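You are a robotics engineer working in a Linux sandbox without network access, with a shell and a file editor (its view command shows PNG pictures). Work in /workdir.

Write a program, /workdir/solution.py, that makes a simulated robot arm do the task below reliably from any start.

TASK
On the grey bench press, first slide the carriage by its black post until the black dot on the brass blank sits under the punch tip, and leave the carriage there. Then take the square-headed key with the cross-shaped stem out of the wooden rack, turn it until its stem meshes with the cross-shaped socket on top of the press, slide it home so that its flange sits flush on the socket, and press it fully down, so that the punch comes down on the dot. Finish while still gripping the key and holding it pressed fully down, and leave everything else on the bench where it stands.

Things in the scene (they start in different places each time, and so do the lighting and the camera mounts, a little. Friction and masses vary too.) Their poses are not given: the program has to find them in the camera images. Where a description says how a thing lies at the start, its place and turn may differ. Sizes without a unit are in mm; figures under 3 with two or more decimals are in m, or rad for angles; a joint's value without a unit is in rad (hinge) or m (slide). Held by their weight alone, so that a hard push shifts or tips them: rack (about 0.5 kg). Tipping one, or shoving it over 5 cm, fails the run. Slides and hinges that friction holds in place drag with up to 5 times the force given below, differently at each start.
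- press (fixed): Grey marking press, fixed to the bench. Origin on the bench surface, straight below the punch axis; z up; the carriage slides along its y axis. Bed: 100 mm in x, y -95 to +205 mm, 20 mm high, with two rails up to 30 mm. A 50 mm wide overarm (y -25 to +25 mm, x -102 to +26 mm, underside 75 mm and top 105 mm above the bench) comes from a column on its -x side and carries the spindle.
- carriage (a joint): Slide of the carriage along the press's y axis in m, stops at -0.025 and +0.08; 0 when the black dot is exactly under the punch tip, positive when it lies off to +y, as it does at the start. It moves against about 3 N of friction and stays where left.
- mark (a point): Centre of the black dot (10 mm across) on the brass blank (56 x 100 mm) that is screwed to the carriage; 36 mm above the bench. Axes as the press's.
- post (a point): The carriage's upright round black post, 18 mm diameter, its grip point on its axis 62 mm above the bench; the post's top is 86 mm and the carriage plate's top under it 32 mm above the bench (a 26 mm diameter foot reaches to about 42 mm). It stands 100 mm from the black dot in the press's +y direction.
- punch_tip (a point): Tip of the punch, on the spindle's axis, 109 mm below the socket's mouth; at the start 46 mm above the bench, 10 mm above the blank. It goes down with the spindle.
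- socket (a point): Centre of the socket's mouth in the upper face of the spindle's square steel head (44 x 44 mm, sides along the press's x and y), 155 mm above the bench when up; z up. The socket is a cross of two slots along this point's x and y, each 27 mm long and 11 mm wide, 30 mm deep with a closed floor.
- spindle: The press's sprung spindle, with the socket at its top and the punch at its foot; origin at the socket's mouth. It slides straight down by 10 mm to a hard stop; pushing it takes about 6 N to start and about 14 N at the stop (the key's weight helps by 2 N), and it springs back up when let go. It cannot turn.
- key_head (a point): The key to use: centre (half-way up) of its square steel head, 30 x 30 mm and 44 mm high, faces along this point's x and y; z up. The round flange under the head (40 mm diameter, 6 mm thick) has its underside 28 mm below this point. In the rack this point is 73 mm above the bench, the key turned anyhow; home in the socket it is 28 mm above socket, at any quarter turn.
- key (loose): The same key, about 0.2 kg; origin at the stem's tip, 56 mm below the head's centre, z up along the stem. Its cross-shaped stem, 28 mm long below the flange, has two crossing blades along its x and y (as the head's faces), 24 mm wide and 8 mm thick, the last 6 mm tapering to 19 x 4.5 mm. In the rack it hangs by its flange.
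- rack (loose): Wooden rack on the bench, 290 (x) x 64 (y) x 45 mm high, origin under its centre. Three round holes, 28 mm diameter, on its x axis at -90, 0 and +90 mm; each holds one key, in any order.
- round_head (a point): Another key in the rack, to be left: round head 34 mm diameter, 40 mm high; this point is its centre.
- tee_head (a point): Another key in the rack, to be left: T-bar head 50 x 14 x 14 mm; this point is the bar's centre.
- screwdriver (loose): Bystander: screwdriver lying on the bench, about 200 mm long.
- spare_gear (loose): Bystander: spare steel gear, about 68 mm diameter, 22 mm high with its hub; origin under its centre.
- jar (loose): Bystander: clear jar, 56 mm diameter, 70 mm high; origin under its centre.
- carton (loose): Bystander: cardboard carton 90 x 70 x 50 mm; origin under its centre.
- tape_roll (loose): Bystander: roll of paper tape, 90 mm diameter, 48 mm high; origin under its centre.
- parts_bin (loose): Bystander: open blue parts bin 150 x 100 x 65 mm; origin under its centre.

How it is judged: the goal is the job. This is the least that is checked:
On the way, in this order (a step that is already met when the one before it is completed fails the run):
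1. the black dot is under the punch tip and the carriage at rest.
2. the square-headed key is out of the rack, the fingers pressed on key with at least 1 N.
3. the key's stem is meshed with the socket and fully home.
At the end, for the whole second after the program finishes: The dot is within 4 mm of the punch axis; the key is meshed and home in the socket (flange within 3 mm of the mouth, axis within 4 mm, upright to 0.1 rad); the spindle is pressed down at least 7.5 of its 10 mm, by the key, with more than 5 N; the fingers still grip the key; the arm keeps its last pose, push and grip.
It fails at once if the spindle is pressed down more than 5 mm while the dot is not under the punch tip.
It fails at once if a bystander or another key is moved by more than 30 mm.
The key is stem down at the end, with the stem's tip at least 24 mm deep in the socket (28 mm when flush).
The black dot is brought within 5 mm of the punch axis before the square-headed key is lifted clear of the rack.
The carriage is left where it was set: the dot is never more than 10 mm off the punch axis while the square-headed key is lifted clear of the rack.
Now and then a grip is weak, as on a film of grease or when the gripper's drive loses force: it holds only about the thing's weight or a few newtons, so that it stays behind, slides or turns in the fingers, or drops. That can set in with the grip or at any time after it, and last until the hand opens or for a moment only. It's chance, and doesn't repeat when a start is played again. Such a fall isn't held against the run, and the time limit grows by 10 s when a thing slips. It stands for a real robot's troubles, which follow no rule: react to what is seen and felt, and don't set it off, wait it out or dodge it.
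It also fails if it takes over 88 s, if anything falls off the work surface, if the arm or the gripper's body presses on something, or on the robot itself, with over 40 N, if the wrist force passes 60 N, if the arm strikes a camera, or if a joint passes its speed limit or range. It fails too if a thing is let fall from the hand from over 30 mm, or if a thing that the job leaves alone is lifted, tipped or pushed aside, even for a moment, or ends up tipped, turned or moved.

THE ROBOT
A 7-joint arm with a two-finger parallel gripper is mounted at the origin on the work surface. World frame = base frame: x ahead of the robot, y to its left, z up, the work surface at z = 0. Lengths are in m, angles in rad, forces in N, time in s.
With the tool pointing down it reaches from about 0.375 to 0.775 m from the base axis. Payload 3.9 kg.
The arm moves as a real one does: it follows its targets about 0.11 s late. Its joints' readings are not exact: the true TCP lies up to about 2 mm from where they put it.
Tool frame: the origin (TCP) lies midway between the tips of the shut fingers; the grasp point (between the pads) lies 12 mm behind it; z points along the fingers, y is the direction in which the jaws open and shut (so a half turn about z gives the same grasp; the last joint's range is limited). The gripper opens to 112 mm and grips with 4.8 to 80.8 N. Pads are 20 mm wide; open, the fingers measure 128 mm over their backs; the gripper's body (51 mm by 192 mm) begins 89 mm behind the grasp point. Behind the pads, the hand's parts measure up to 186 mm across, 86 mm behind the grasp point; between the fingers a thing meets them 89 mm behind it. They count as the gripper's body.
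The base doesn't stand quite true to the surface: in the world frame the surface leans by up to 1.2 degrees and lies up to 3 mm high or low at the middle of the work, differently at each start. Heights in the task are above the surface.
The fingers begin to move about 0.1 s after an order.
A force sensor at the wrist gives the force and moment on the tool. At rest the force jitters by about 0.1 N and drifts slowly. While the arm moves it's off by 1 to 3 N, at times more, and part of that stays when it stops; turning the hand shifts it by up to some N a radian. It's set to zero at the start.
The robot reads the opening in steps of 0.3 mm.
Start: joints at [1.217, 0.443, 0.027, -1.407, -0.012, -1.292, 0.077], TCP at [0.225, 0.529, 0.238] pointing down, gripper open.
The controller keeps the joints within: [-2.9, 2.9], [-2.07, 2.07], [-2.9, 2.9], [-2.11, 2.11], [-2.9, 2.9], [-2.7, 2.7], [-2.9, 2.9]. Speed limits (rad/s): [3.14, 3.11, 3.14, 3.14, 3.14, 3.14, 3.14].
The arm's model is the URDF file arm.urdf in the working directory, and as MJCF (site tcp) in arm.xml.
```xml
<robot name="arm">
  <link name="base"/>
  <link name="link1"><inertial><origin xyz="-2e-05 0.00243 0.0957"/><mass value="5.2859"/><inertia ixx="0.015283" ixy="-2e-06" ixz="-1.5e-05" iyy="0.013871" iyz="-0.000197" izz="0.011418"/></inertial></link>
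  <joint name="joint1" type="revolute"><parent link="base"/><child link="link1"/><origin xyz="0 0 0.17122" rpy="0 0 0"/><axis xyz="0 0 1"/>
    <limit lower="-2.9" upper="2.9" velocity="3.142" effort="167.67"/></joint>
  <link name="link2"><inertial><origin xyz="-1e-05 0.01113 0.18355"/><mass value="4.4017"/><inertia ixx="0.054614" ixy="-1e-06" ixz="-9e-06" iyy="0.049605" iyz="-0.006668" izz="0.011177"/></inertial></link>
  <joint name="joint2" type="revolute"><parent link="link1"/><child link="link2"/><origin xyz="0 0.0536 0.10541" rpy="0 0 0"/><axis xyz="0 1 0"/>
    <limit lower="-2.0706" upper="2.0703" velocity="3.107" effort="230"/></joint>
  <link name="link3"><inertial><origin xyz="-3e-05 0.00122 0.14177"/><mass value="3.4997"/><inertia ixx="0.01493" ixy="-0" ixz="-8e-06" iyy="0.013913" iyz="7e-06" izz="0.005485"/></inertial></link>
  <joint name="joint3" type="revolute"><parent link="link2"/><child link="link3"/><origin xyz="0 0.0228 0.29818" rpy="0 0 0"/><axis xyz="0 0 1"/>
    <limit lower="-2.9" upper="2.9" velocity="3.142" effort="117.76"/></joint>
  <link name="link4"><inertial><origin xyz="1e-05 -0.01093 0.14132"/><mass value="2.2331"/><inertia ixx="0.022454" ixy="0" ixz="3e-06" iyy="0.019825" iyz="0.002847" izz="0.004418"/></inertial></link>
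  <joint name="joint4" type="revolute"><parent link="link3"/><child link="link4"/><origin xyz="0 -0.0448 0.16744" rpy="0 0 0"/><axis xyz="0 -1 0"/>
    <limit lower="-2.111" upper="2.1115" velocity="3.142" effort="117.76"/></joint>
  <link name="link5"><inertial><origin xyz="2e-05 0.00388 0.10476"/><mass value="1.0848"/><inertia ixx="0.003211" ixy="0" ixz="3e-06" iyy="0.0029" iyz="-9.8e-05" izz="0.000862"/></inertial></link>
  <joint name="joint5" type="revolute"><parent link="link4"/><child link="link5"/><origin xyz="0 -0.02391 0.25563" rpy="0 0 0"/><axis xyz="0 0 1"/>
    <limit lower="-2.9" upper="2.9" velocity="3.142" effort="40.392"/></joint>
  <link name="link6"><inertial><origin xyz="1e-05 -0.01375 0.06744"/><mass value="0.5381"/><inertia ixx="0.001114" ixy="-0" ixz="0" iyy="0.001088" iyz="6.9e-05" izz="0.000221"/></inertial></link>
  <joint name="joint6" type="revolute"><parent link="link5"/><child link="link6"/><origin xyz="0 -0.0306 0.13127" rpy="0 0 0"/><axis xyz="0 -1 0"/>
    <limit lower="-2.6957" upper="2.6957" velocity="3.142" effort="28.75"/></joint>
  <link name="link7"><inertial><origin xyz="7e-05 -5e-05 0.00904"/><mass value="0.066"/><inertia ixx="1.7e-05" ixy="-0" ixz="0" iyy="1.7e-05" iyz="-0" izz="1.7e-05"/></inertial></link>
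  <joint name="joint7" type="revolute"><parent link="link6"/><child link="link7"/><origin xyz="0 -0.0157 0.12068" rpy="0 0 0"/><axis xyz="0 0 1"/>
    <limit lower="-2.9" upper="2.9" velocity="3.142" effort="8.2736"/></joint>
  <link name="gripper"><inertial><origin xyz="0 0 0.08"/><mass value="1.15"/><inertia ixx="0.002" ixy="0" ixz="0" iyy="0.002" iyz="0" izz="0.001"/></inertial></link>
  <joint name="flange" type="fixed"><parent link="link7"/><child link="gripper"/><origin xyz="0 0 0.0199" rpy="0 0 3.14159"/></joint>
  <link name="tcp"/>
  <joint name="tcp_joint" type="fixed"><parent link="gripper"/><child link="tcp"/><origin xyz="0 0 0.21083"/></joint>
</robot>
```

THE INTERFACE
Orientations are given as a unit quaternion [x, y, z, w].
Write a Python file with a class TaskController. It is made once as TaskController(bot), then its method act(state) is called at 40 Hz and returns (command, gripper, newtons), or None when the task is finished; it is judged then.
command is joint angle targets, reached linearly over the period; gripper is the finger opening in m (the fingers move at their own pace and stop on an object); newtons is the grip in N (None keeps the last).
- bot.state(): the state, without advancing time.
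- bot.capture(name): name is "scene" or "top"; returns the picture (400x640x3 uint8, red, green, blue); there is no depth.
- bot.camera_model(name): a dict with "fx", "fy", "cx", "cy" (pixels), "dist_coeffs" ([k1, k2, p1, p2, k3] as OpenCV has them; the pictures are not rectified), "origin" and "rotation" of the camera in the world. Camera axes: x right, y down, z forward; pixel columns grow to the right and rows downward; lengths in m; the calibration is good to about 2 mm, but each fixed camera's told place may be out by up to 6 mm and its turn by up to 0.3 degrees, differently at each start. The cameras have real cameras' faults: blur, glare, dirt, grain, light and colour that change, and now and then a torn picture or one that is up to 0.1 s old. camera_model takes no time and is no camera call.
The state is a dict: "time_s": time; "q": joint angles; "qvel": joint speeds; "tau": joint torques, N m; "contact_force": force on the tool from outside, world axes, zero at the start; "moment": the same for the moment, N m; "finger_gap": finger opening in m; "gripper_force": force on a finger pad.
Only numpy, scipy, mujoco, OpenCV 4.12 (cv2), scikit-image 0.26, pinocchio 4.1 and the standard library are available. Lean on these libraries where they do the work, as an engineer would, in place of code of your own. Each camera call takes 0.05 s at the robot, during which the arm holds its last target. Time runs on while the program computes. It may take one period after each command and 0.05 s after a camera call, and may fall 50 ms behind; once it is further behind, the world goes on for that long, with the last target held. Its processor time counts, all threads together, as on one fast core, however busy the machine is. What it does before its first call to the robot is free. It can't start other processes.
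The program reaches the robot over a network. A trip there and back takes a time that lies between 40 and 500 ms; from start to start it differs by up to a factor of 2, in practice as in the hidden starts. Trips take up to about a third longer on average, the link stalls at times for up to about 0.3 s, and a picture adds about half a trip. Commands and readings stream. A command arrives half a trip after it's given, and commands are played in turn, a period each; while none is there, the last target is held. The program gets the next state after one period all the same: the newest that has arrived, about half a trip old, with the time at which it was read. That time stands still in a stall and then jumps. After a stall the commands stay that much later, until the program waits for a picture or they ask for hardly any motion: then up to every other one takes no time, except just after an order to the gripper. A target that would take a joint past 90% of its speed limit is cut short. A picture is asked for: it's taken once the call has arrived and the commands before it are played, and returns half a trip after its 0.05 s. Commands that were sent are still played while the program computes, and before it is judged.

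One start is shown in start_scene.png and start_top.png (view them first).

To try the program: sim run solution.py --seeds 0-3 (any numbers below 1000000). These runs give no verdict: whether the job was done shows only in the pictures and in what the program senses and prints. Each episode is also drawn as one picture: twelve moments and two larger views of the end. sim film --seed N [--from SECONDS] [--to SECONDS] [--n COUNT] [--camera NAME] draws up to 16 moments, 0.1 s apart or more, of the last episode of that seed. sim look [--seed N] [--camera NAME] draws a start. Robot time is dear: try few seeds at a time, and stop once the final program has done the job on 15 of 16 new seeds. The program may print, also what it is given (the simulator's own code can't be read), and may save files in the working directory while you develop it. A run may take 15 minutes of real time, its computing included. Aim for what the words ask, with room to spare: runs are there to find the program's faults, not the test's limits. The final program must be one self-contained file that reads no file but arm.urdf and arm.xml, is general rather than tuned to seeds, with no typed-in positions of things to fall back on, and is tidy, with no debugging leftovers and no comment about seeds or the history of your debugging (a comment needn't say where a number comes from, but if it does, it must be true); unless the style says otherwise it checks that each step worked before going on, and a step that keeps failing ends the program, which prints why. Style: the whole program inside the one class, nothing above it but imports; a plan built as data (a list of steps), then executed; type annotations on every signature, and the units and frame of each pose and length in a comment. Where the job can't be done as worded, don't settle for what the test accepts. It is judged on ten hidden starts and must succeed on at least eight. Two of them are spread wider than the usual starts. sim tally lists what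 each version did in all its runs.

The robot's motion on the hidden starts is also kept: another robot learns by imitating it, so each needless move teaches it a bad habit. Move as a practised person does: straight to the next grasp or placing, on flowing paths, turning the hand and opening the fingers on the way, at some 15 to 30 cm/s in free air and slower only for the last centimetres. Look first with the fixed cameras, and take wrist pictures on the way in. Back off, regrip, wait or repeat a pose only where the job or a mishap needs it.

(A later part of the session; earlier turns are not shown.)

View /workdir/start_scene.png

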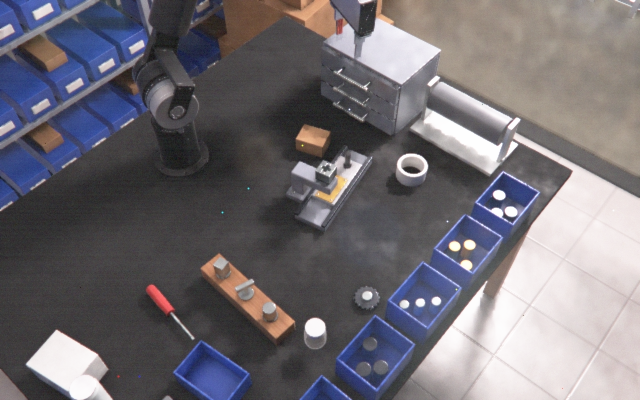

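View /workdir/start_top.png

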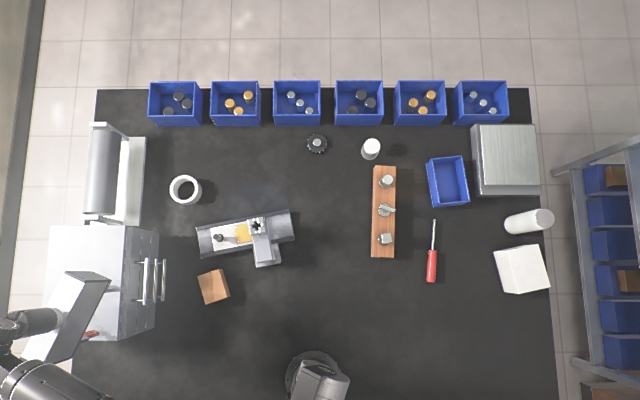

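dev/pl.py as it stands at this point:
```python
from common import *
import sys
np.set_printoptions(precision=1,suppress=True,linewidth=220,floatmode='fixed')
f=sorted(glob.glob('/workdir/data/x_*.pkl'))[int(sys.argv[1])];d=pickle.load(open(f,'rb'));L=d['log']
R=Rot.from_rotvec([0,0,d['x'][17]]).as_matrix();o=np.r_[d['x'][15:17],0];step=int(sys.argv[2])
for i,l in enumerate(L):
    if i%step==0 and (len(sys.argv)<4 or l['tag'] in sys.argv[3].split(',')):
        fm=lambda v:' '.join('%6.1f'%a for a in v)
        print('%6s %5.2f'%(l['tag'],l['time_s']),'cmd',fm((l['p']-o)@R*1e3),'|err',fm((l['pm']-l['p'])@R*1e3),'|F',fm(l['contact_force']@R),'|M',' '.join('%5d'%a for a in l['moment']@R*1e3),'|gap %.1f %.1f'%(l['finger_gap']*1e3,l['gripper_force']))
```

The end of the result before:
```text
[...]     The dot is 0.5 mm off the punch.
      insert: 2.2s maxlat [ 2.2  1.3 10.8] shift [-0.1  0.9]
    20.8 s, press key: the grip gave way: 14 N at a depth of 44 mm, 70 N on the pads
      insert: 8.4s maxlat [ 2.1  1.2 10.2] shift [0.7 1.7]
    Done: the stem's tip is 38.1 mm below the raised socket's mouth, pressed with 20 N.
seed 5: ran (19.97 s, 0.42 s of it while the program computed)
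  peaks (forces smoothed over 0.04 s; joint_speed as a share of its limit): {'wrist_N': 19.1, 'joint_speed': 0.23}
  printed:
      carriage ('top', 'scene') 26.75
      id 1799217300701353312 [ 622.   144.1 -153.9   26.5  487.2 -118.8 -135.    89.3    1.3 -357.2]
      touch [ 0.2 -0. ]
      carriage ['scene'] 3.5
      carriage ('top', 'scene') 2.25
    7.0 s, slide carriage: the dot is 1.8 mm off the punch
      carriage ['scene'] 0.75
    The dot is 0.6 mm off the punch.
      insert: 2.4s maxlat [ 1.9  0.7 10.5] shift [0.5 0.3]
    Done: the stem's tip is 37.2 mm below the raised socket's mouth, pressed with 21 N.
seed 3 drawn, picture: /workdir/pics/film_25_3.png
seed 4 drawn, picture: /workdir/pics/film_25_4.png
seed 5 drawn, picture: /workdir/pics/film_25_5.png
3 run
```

```bash
cd /workdir/dev; python pl.py 7 4 grip_post,slide_carriage| cut -c1-140; echo; python pl.py 8 4 slide_carriage | cut -c1-140;  echo; python pl.py 6 6 grip_key,carry_key,insert_key,press_key
```

View /workdir/pics/film_25_4.png

```text
grip_post  4.12 cmd    0.2  125.7   58.9 |err    1.3   -0.8   13.6 |F   -0.8   -0.2   -0.0 |M   -43    11     8 |gap 46.1 0.0
grip_post  4.22 cmd    0.2  125.7   58.9 |err    1.0   -0.8    6.6 |F    0.1   -0.4    0.0 |M   -48    17     8 |gap 46.1 0.0
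grip_post  4.32 cmd    0.2  125.7   58.9 |err    0.6   -0.9    1.9 |F   -0.6   -0.7   -0.2 |M   -61    11    10 |gap 46.1 0.0
grip_post  4.42 cmd    0.2  125.7   58.9 |err    0.5   -0.9    0.0 |F    0.2   -0.4   -0.0 |M   -47    11     2 |gap 45.0 0.0
grip_post  4.53 cmd    0.2  125.7   58.9 |err    0.6   -0.8    0.0 |F   -0.4   -0.5    0.5 |M   -45    19     7 |gap 35.4 0.0
grip_post  4.62 cmd    0.2  125.7   58.9 |err    0.6   -0.8    0.0 |F   -0.2   -0.3    0.1 |M   -58    12     9 |gap 23.2 0.0
grip_post  4.72 cmd    0.2  125.7   58.9 |err    0.3   -0.8   -0.1 |F   -4.8   -2.0    7.2 |M  -327   975    31 |gap 17.3 6.0
grip_post  4.83 cmd    0.5  125.7   58.9 |err   -0.0   -0.8   -0.1 |F   -4.8   -2.0    7.0 |M  -404   944    37 |gap 17.3 6.0
slide_carriage  4.92 cmd    2.4  124.1   60.6 |err   -1.9    0.8   -1.8 |F   -4.9   -1.9    7.1 |M  -331   995    37 |gap 17.3 6.0
slide_carriage  5.03 cmd    4.3  120.0   62.4 |err   -3.8    4.9   -3.6 |F   -5.4   -2.2    8.0 |M  -404   868    17 |gap 16.4 70.0
slide_carriage  5.12 cmd    6.2  113.4   64.1 |err   -5.7   11.4   -5.3 |F   -5.5   -2.3    8.0 |M  -409   856    29 |gap 16.4 70.0
slide_carriage  5.22 cmd    6.0  106.6   64.0 |err   -5.5   18.3   -5.1 |F   -2.4   -0.9    6.5 |M   -97   249   -98 |gap 16.4 70.0
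slide_carriage  5.33 cmd    5.7  102.4   63.9 |err   -5.2   22.5   -5.1 |F   -6.5    8.3   12.3 |M  1765  1114  -264 |gap 16.4 70.0
slide_carriage  5.41 cmd    4.8  100.7   63.9 |err   -4.2   23.5   -5.1 |F   -8.8   12.9    5.1 |M  2476  1450  -341 |gap 16.4 70.1
slide_carriage  5.53 cmd    4.6   99.5   63.9 |err   -4.0   17.7   -5.3 |F   -5.6   11.0    5.4 |M  2279   596  -374 |gap 16.4 70.1
slide_carriage  5.62 cmd    4.6   98.3   64.0 |err   -4.0   14.4   -5.4 |F   -4.2   10.6    4.0 |M  2217   260  -380 |gap 16.4 70.1
slide_carriage  5.71 cmd    4.6   97.1   64.0 |err   -4.0   14.0   -5.4 |F   -1.8   10.8    3.3 |M  2205  -194  -393 |gap 16.4 70.1
slide_carriage  5.83 cmd    4.6   95.9   64.0 |err   -4.0   13.9   -5.4 |F   -1.0   10.8    2.7 |M  2215  -319  -407 |gap 16.4 70.1
slide_carriage  5.92 cmd    4.6   94.7   64.0 |err   -4.0   13.9   -5.4 |F   -1.1   10.9    2.4 |M  2214  -327  -412 |gap 16.4 70.1
slide_carriage  6.01 cmd    4.6   93.5   64.0 |err   -4.0   14.1   -5.4 |F   -0.9   10.9    2.3 |M  2222  -316  -400 |gap 16.4 70.1
slide_carriage  6.12 cmd    4.6   92.3   63.9 |err   -4.0   14.1   -5.4 |F   -1.1   11.2    2.1 |M  2220  -325  -429 |gap 16.4 70.1
slide_carriage  6.22 cmd    4.6   91.1   63.9 |err   -4.0   14.1   -5.4 |F   -1.3   11.0    2.5 |M  2227  -314  -429 |gap 16.4 70.1
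slide_carriage  6.33 cmd    4.6   90.1   63.9 |err   -4.0   13.8   -5.4 |F   -1.5   11.1    2.4 |M  2216  -314  -407 |gap 16.4 70.1
slide_carriage  6.42 cmd    4.6   89.6   63.9 |err   -4.0   13.1   -5.5 |F   -1.0   11.1    2.1 |M  2233  -300  -431 |gap 16.4 70.1
slide_carriage  6.51 cmd    4.6   89.6   63.9 |err   -4.0   12.2   -5.5 |F   -0.8   10.8    2.1 |M  2233  -308  -409 |gap 16.4 70.1
slide_carriage  6.62 cmd    4.6   89.6   63.9 |err   -4.0   11.0   -5.5 |F   -1.1   10.9    1.8 |M  2201  -320  -404 |gap 16.4 70.1
slide_carriage  7.28 cmd    4.7   89.1   63.9 |err   -4.1   10.7   -5.5 |F   -1.1   10.5    2.2 |M  2191  -305  -420 |gap 16.4 70.1
slide_carriage  7.38 cmd    4.9   88.4   64.0 |err   -4.3   11.4   -5.6 |F   -1.0   10.8    2.6 |M  2195  -309  -408 |gap 16.4 70.1
slide_carriage  7.47 cmd    5.1   88.1   64.1 |err   -4.5   11.7   -5.7 |F   -1.1   10.7    2.3 |M  2202  -310  -413 |gap 16.4 70.1
slide_carriage  7.58 cmd    5.1   88.1   64.1 |err   -4.5   11.5   -5.7 |F   -2.6   11.1    3.6 |M  2246    46  -398 |gap 16.4 70.1
slide_carriage  7.68 cmd    5.1   88.1   64.1 |err   -4.5   10.7   -5.7 |F   -3.1   10.7    2.3 |M  2222   -10  -389 |gap 16.4 70.1

slide_carriage  4.58 cmd   -0.3  128.7   54.2 |err   -0.4   -0.9   -0.1 |F   -0.2    0.6    0.1 |M    79   -51    -1 |gap 17.3 6.0
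slide_carriage  4.68 cmd    1.3  126.5   55.8 |err   -1.9    1.3   -1.7 |F    1.4   -2.0   -1.2 |M  -508  -331   -19 |gap 17.3 6.0
slide_carriage  4.76 cmd    2.8  121.8   57.3 |err   -3.4    6.0   -3.4 |F    1.1   -0.5    7.5 |M  -206  -433   -27 |gap 16.4 70.0
slide_carriage  4.88 cmd    3.9  114.6   58.5 |err   -4.6   13.2   -4.6 |F    2.0   -0.7    6.3 |M  -188  -716   -12 |gap 16.4 70.0
slide_carriage  4.97 cmd    3.9  107.7   58.5 |err   -4.6   20.1   -4.5 |F    4.0   -1.2   -7.4 |M  -350 -1211   -83 |gap 16.4 70.0
slide_carriage  5.09 cmd    3.9  103.4   57.3 |err   -4.6   23.0   -3.1 |F    0.4   13.0  -21.9 |M  2724  -570  -202 |gap 16.4 70.0
slide_carriage  5.20 cmd    4.0  101.9   55.9 |err   -4.6   19.1   -1.7 |F   -3.2   13.0  -21.8 |M  2708   -96  -237 |gap 16.4 70.1
slide_carriage  5.28 cmd    3.6  101.3   55.8 |err   -4.2   14.8   -1.7 |F   -7.3   12.6  -18.5 |M  2646   727  -225 |gap 16.4 70.2
slide_carriage  5.39 cmd    3.0  100.2   55.8 |err   -3.6    9.5   -1.9 |F  -13.8   12.2    5.6 |M  2609  1959  -193 |gap 16.4 70.3
slide_carriage  5.49 cmd    2.3   99.0   57.0 |err   -2.9    8.0   -3.2 |F  -17.4   11.8   21.3 |M  2586  2759  -193 |gap 16.4 70.4
slide_carriage  5.58 cmd    2.0   97.8   58.1 |err   -2.6    8.4   -4.4 |F  -17.3   12.1   27.9 |M  2624  2725  -211 |gap 16.4 70.4
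slide_carriage  5.70 cmd    2.0   96.7   58.2 |err   -2.6    8.5   -4.4 |F  -11.1   12.6   20.5 |M  2624  1358  -226 |gap 16.4 70.4
slide_carriage  5.78 cmd    2.0   96.0   58.2 |err   -2.6    8.4   -4.3 |F   -7.2   12.1    9.6 |M  2615   606  -227 |gap 16.4 70.3
slide_carriage  5.89 cmd    2.0   95.6   58.2 |err   -2.6    7.5   -4.3 |F   -3.7   12.8   -0.9 |M  2605  -187  -224 |gap 16.4 70.2
slide_carriage  5.98 cmd    2.0   95.6   58.2 |err   -2.6    6.4   -4.3 |F   -3.3   12.6   -0.5 |M  2598  -255  -230 |gap 16.4 70.2
slide_carriage  6.08 cmd    2.0   95.6   58.2 |err   -2.6    5.5   -4.3 |F   -3.2   12.1   -0.2 |M  2603  -257  -224 |gap 16.4 70.3
slide_carriage  6.53 cmd    2.1   94.9   58.3 |err   -2.8    5.5   -4.4 |F   -3.4   12.4    0.1 |M  2584  -246  -225 |gap 16.4 70.3
slide_carriage  6.62 cmd    2.2   94.5   58.3 |err   -2.9    5.9   -4.5 |F   -3.4   12.4   -0.4 |M  2592  -246  -220 |gap 16.4 70.3
slide_carriage  6.72 cmd    2.2   94.5   58.3 |err   -2.9    5.9   -4.4 |F   -3.1   12.4   -0.2 |M  2592  -248  -218 |gap 16.4 70.3
slide_carriage  6.83 cmd    2.2   94.5   58.3 |err   -2.9    5.4   -4.5 |F   -5.3   12.5    1.0 |M  2596   108  -234 |gap 16.4 70.3

grip_key 10.04 cmd   28.7 -194.6   62.6 |err    1.0   -0.8   12.8 |F   -0.8   -0.9   -0.6 |M     0   -21     5 |gap 58.0 0.0
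grip_key 10.21 cmd   28.7 -194.6   62.6 |err    0.0   -1.2    2.1 |F    0.4    0.7   -0.2 |M     8   -14     6 |gap 58.0 0.0
grip_key 10.35 cmd   28.7 -194.6   62.6 |err    0.0   -1.2    0.2 |F    0.3   -0.0   -0.2 |M     4    -5     3 |gap 56.0 0.0
grip_key 10.51 cmd   28.7 -194.6   62.6 |err    0.2   -1.3    0.2 |F   -0.0   -0.2    0.2 |M    -6   -11    10 |gap 38.5 0.0
grip_key 10.65 cmd   29.1 -194.6   62.6 |err   -0.0   -1.3    0.2 |F   -0.1   -0.0    1.0 |M    50   -10     0 |gap 30.0 6.0
carry_key 10.80 cmd   29.1 -194.6   63.9 |err   -0.1   -1.3   -1.1 |F    0.5   -0.3    0.1 |M    -7   -97     3 |gap 30.0 6.0
carry_key 10.94 cmd   29.2 -194.5   72.5 |err   -0.2   -1.3   -9.7 |F    0.2   -0.5    0.2 |M  -117   -67   -16 |gap 29.7 70.0
carry_key 11.10 cmd   29.4 -194.4   83.2 |err   -0.4   -0.7  -20.4 |F    0.1   -0.4   -0.1 |M  -111   -62     0 |gap 29.7 70.0
carry_key 11.24 cmd   29.6 -194.2  100.3 |err   -1.6   -0.9  -35.7 |F    5.0   -0.8   -4.3 |M  -153 -1452    -6 |gap 29.7 70.0
carry_key 11.37 cmd   30.0 -193.9  130.6 |err   -2.2   -1.3  -57.1 |F    3.4   -0.5   -3.3 |M  -123 -1161     3 |gap 29.7 70.0
carry_key 11.52 cmd   30.1 -190.6  169.9 |err   -3.2   -4.9  -80.7 |F    0.2    0.5   -3.5 |M    -7     0     2 |gap 29.7 70.0
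carry_key 11.70 cmd   28.7 -177.7  200.1 |err   -1.4  -17.7  -78.6 |F    0.1    0.4   -3.7 |M     1   -36    -3 |gap 29.7 70.0
carry_key 11.86 cmd   25.7 -155.2  219.5 |err    2.5  -38.1  -57.7 |F   -0.2   -1.8   -0.8 |M   -50   -47    -3 |gap 29.7 70.0
carry_key 11.99 cmd   21.0 -121.7  229.2 |err    6.9  -62.8  -37.5 |F    1.3   -1.0   -0.1 |M   -65   -43     5 |gap 29.7 70.0
carry_key 12.12 cmd   14.8  -78.7  229.8 |err   11.1  -89.5  -17.7 |F    0.1   -0.6   -1.6 |M   -64   -37   -11 |gap 29.7 70.0
carry_key 12.28 cmd    9.2  -40.8  228.3 |err   12.9  -97.4   -1.9 |F   -0.3   -0.8   -1.2 |M  -118   -45     3 |gap 29.7 70.0
carry_key 12.45 cmd    5.6  -16.2  225.2 |err   10.6  -76.8    7.9 |F    0.4   -0.5   -1.1 |M    -1   -17     0 |gap 29.7 70.0
carry_key 12.59 cmd    3.7   -3.7  221.4 |err    7.2  -50.6   12.5 |F    0.1    1.7   -1.8 |M    91    -6     2 |gap 29.7 70.0
carry_key 12.74 cmd    2.9    0.8  213.1 |err    3.5  -26.0   17.8 |F   -1.1    0.8   -1.6 |M    85    -9    -2 |gap 29.7 70.0
carry_key 12.88 cmd    2.8    0.8  207.5 |err   -0.1  -10.3   17.9 |F    0.2    0.5   -1.4 |M    39    23     1 |gap 29.7 70.0
insert_key 13.05 cmd    2.8    0.8  206.0 |err    1.7   -0.3   11.8 |F    0.5    0.7   -0.4 |M    93   -74   -14 |gap 29.7 70.0
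insert_key 13.18 cmd    2.8    0.7  201.9 |err    1.4    0.0    8.8 |F    0.6    0.1   -2.9 |M     1   -20    -3 |gap 29.7 70.0
insert_key 13.33 cmd    2.7    0.7  200.5 |err    0.8   -0.2    6.8 |F   -0.4   -0.0   -1.3 |M     1   -22     1 |gap 29.7 70.0
insert_key 13.50 cmd    2.7    0.7  198.4 |err    0.5   -0.2    4.8 |F   -0.1   -0.3   -2.0 |M    -5   -39     2 |gap 29.7 70.0
insert_key 13.65 cmd    2.7    0.7  195.1 |err    0.2   -0.3    5.7 |F    0.2   -0.1   -1.9 |M     9   -25    11 |gap 29.7 70.0
insert_key 13.78 cmd    2.6    0.6  193.3 |err    0.4   -0.2    6.3 |F    0.1   -0.2   -1.3 |M     2   -34     7 |gap 29.7 70.0
insert_key 13.95 cmd    2.6    0.6  190.7 |err    0.2   -0.3    5.0 |F    0.2   -0.1   -1.8 |M    -6   -25     3 |gap 29.7 70.0
insert_key 14.08 cmd    2.6    0.6  187.8 |err    0.0    0.2    5.9 |F    0.5    0.4   -1.7 |M    -4   -33    -8 |gap 29.7 70.0
insert_key 14.25 cmd    2.5    0.6  184.2 |err    0.2    0.3    7.3 |F    0.5   -0.2   -1.7 |M     1   -31     6 |gap 29.7 70.0
insert_key 14.40 cmd    2.5    0.5  179.7 |err    0.0    0.3    8.5 |F    0.7   -0.4   -1.8 |M     3   -32     2 |gap 29.7 70.0
insert_key 14.55 cmd    2.4    0.5  175.2 |err    0.0    0.6    9.8 |F    0.2    0.0   -1.3 |M    10   -28    -4 |gap 29.7 70.0
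insert_key 14.68 cmd    2.3    0.4  171.0 |err   -0.2    0.8   10.0 |F    0.0    0.1   -1.9 |M    10   -26     6 |gap 29.7 70.0
insert_key 14.82 cmd    2.3    0.4  166.7 |err   -0.2    0.8   10.0 |F    0.6   -0.6   -1.8 |M    -8   -32     0 |gap 29.7 70.0
insert_key 15.00 cmd    2.2    0.3  162.3 |err   -0.2    0.9    9.4 |F   -1.1   -0.5    3.7 |M    -4   140     4 |gap 29.7 70.0
insert_key 15.14 cmd    2.1    0.3  160.2 |err    0.1    1.0    8.5 |F   -1.2   -0.5    6.5 |M  -198   265     0 |gap 29.7 70.0
press_key 15.28 cmd    2.0    0.3  159.9 |err    0.1    1.0    5.4 |F   -1.7   -1.9   10.3 |M  -312   362   -14 |gap 29.7 70.0
press_key 15.44 cmd    2.0    0.3  159.9 |err    0.1    1.0    2.2 |F   -2.3   -0.9   12.3 |M  -248   434   -20 |gap 29.7 70.0
press_key 15.60 cmd    2.0    0.3  159.5 |err    0.1    1.1    2.1 |F   -2.7   -0.1   11.9 |M    -2   526    -1 |gap 29.7 70.0
press_key 15.75 cmd    2.0    0.3  159.1 |err    0.1    1.1    2.5 |F   -2.9    0.1   12.0 |M     0   531    -6 |gap 29.7 70.0
press_key 15.88 cmd    2.0    0.3  159.0 |err    0.1    1.1    2.4 |F   -2.7   -0.6   12.1 |M   -30   566   -10 |gap 29.7 70.0
press_key 15.98 cmd    2.0    0.3  158.9 |err    0.1    1.1    2.4 |F   -2.7   -0.2   12.0 |M   -28   561    -6 |gap 29.7 70.0
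press_key 16.20 cmd    2.0    0.3  158.3 |err    0.1    1.1    2.8 |F   -3.1   -0.1   11.7 |M    30   599     0 |gap 29.7 70.0
press_key 16.36 cmd    2.0    0.3  158.1 |err    0.1    1.1    2.8 |F   -3.2    0.0   11.9 |M    13   585     4 |gap 29.7 70.0
press_key 16.50 cmd    2.0    0.3  158.0 |err    0.1    1.1    2.1 |F   -2.7    0.3   12.0 |M    34   542     6 |gap 29.7 70.0
press_key 16.65 cmd    2.0    0.3  157.5 |err    0.1    1.1    2.2 |F   -2.6    0.2   11.7 |M    27   541     6 |gap 29.7 70.0
press_key 16.77 cmd    2.0    0.3  157.3 |err    0.1    1.1    2.4 |F   -2.3    0.2   11.8 |M    21   552     0 |gap 29.7 70.0
press_key 16.95 cmd    2.0    0.3  157.1 |err    0.1    1.2    2.2 |F   -2.9    0.1   12.3 |M    -2   568     1 |gap 29.7 70.0
press_key 17.10 cmd    2.0    0.3  156.7 |err    0.1    1.2    2.2 |F   -2.8    0.0   11.6 |M    29   547    -4 |gap 29.7 70.0
press_key 17.25 cmd    2.0    0.3  156.4 |err    0.1    1.2    2.4 |F   -2.6   -0.0   12.0 |M    18   540     6 |gap 29.7 70.0
press_key 17.40 cmd    2.0    0.3  156.2 |err    0.1    1.2    2.2 |F   -2.7    0.0   12.3 |M    15   562    -2 |gap 29.7 70.0
press_key 17.55 cmd    2.0    0.3  155.9 |err    0.1    1.2    2.2 |F   -2.5    0.2   11.6 |M    14   538     3 |gap 29.7 70.0
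press_key 17.69 cmd    2.0    0.3  155.6 |err    0.1    1.2    2.3 |F   -2.5    0.2   11.7 |M    23   529    12 |gap 29.7 70.0
press_key 17.84 cmd    2.0    0.3  155.4 |err    0.1    1.2    2.3 |F   -2.9    0.0   12.0 |M    29   549    14 |gap 29.7 70.0
press_key 18.00 cmd    2.0    0.3  155.1 |err    0.1    1.2    2.2 |F   -2.8    0.2   12.2 |M     8   550     1 |gap 29.7 70.0
press_key 18.15 cmd    2.0    0.3  154.8 |err    0.1    1.2    2.3 |F   -2.6    0.2   12.0 |M    34   552    10 |gap 29.7 70.0
press_key 18.28 cmd    2.0    0.3  154.5 |err    0.1    1.2    2.3 |F   -2.5    0.2   11.5 |M    32   544    -1 |gap 29.7 70.0
press_key 18.45 cmd    2.0    0.3  154.3 |err    0.1    1.2    2.2 |F   -3.1   -0.0   12.2 |M    10   544     3 |gap 29.7 70.0
press_key 18.60 cmd    2.0    0.3  154.0 |err    0.1    1.2    2.2 |F   -2.8    0.1   11.7 |M    25   546     0 |gap 29.7 70.0
press_key 18.74 cmd    2.0    0.3  153.7 |err    0.1    1.2    2.3 |F   -2.6    0.2   11.6 |M    29   539    -3 |gap 29.7 70.0
press_key 18.89 cmd    2.0    0.2  153.4 |err    0.1    1.2    2.2 |F   -2.8   -0.2   12.1 |M    13   530     0 |gap 29.7 70.0
press_key 19.06 cmd    1.9    0.2  153.1 |err    0.1    1.2    2.2 |F   -2.7    0.0   12.1 |M    16   554     4 |gap 29.7 70.0
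press_key 19.20 cmd    1.9    0.2  152.9 |err    0.1    1.2    2.2 |F   -2.6   -0.1   11.9 |M    31   533     5 |gap 29.7 70.0
press_key 19.35 cmd    1.9    0.2  152.9 |err    0.1    1.2    1.9 |F   -2.7    0.2   12.0 |M    25   539     6 |gap 29.7 70.0
press_key 19.48 cmd    1.9    0.2  152.9 |err    0.1    1.2    1.7 |F   -3.2   -0.5   12.0 |M   -23   578    -3 |gap 31.1 5.8
press_key 19.63 cmd    1.9    0.3  153.1 |err   -0.9    1.1    0.8 |F   -8.2   -1.4   10.7 |M  -192  1480    -3 |gap 47.3 4.8
press_key 19.81 cmd    2.0    0.8  159.4 |err   -0.4    0.8   -6.5 |F   -0.0    0.2    0.1 |M    15   -18     1 |gap 57.7 0.0
press_key 19.95 cmd    2.2    1.5  169.0 |err   -0.5    0.0  -16.3 |F    0.1    0.0    0.0 |M     2   -16    -1 |gap 58.0 0.0
press_key 20.10 cmd    2.2    1.7  171.1 |err   -2.1   -1.1  -18.0 |F    0.0   -0.4   -0.6 |M   -30    10    -2 |gap 58.0 0.0
press_key 20.22 cmd    2.2    1.7  171.1 |err   -2.2   -1.1  -12.0 |F    1.0    0.5    0.2 |M    -7   -37    12 |gap 58.0 0.0
press_key 20.40 cmd    2.2    1.7  171.1 |err   -0.3    0.0   -2.2 |F    0.6    0.1    0.4 |M    27   -28     1 |gap 58.0 0.0
press_key 20.55 cmd    2.2    1.7  171.1 |err   -0.5    0.5   -1.0 |F    0.3   -0.4    0.2 |M     6   -29    -1 |gap 45.6 0.0
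press_key 20.70 cmd    2.2    1.7  171.1 |err   -0.5    0.6   -0.5 |F    0.2    0.1   -1.7 |M    21   -14    -3 |gap 30.0 6.0
insert_key 20.85 cmd    1.7    1.7  170.7 |err    0.0    0.6   -0.1 |F    0.2   -0.3   -1.7 |M    -8   -34     8 |gap 30.0 6.0
insert_key 20.97 cmd    1.7    1.6  166.9 |err    0.1    0.4    3.8 |F    0.4   -0.4   -1.8 |M   -25   -28     0 |gap 29.7 69.9
insert_key 21.14 cmd    1.6    1.6  162.4 |err    0.6   -0.0    8.8 |F    0.1   -0.3   -1.7 |M    -5   -26     1 |gap 29.7 69.9
insert_key 21.28 cmd    1.6    1.6  159.3 |err    1.2    0.3   11.7 |F    0.2    0.3   -1.3 |M    13   -31     1 |gap 29.7 69.9
press_key 21.46 cmd    1.6    1.6  158.8 |err    1.5    0.6    9.3 |F    0.1   -1.1    6.7 |M  -291   214    12 |gap 29.7 69.9
press_key 21.59 cmd    1.6    1.6  158.8 |err    1.4    0.5    6.7 |F   -0.5   -1.3    8.8 |M  -327   290    13 |gap 29.7 69.9
press_key 21.76 cmd    1.6    1.6  158.3 |err    1.4    0.6    6.3 |F   -0.6   -1.4    9.3 |M  -342   356    20 |gap 29.7 69.9
press_key 21.90 cmd    1.5    1.6  157.7 |err    1.5    0.6    6.9 |F   -0.3   -1.2    9.3 |M  -343   376     4 |gap 29.7 69.9
press_key 22.03 cmd    1.5    1.5  157.6 |err    1.4    0.6    6.8 |F   -0.5   -0.9    9.2 |M  -375   408     2 |gap 29.7 69.9
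press_key 22.19 cmd    1.5    1.5  157.3 |err    1.4    0.6    6.8 |F   -0.6   -1.3    9.6 |M  -390   422    11 |gap 29.7 69.9
press_key 22.34 cmd    1.5    1.5  156.7 |err    1.5    0.6    7.3 |F   -0.6   -1.5    9.6 |M  -397   436    10 |gap 29.7 69.9
press_key 22.49 cmd    1.5    1.5  156.5 |err    1.5    0.6    7.0 |F   -0.8   -1.4   10.3 |M  -395   433    19 |gap 29.7 69.9
press_key 22.65 cmd    1.5    1.5  156.3 |err    1.5    0.6    6.6 |F   -0.8   -1.6   10.3 |M  -405   451    13 |gap 29.7 69.9
press_key 22.79 cmd    1.5    1.5  155.8 |err    1.5    0.6    6.8 |F   -0.6   -1.6   10.7 |M  -429   459    17 |gap 29.7 69.9
press_key 22.94 cmd    1.5    1.5  155.5 |err    1.5    0.6    6.9 |F   -0.6   -1.8   10.7 |M  -432   468    11 |gap 29.7 69.9
press_key 23.10 cmd    1.5    1.5  155.3 |err    1.5    0.6    6.7 |F   -0.9   -1.7   11.2 |M  -446   481    16 |gap 29.7 69.9
press_key 23.24 cmd    1.5    1.5  154.9 |err    1.5    0.6    6.8 |F   -0.8   -1.9   11.7 |M  -471   496    12 |gap 29.7 69.9
press_key 23.40 cmd    1.5    1.5  154.6 |err    1.5    0.6    6.9 |F   -1.0   -2.0   11.5 |M  -472   508     8 |gap 29.7 69.9
press_key 23.56 cmd    1.5    1.5  154.4 |err    1.5    0.6    6.8 |F   -1.0   -1.7   11.8 |M  -481   517    12 |gap 29.7 69.9
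press_key 23.67 cmd    1.5    1.5  154.1 |err    1.5    0.6    6.8 |F   -1.1   -2.1   11.9 |M  -483   521    17 |gap 29.7 69.9
press_key 23.86 cmd    1.5    1.5  153.7 |err    1.5    0.6    6.9 |F   -1.0   -2.1   12.3 |M  -508   538    15 |gap 29.7 69.9
press_key 23.98 cmd    1.5    1.5  153.5 |err    1.5    0.6    7.0 |F   -1.1   -2.1   13.5 |M  -507   610     8 |gap 29.7 69.9
press_key 24.15 cmd    1.5    1.5  153.4 |err    1.5    0.6    7.1 |F   -2.1   -2.2   14.6 |M  -557   801    16 |gap 29.7 69.9
press_key 24.30 cmd    1.5    1.5  153.1 |err    1.5    0.6    7.3 |F   -2.3   -2.0   18.2 |M  -523   897    11 |gap 29.7 69.9
press_key 24.45 cmd    1.5    1.5  153.1 |err    1.5    0.6    7.4 |F   -3.2    0.2   17.8 |M   -44  1102     4 |gap 29.7 69.9
press_key 24.59 cmd    1.5    1.5  153.0 |err    1.5    0.6    7.4 |F   -3.9   -0.3   18.4 |M  -126  1316    15 |gap 29.7 69.9
```

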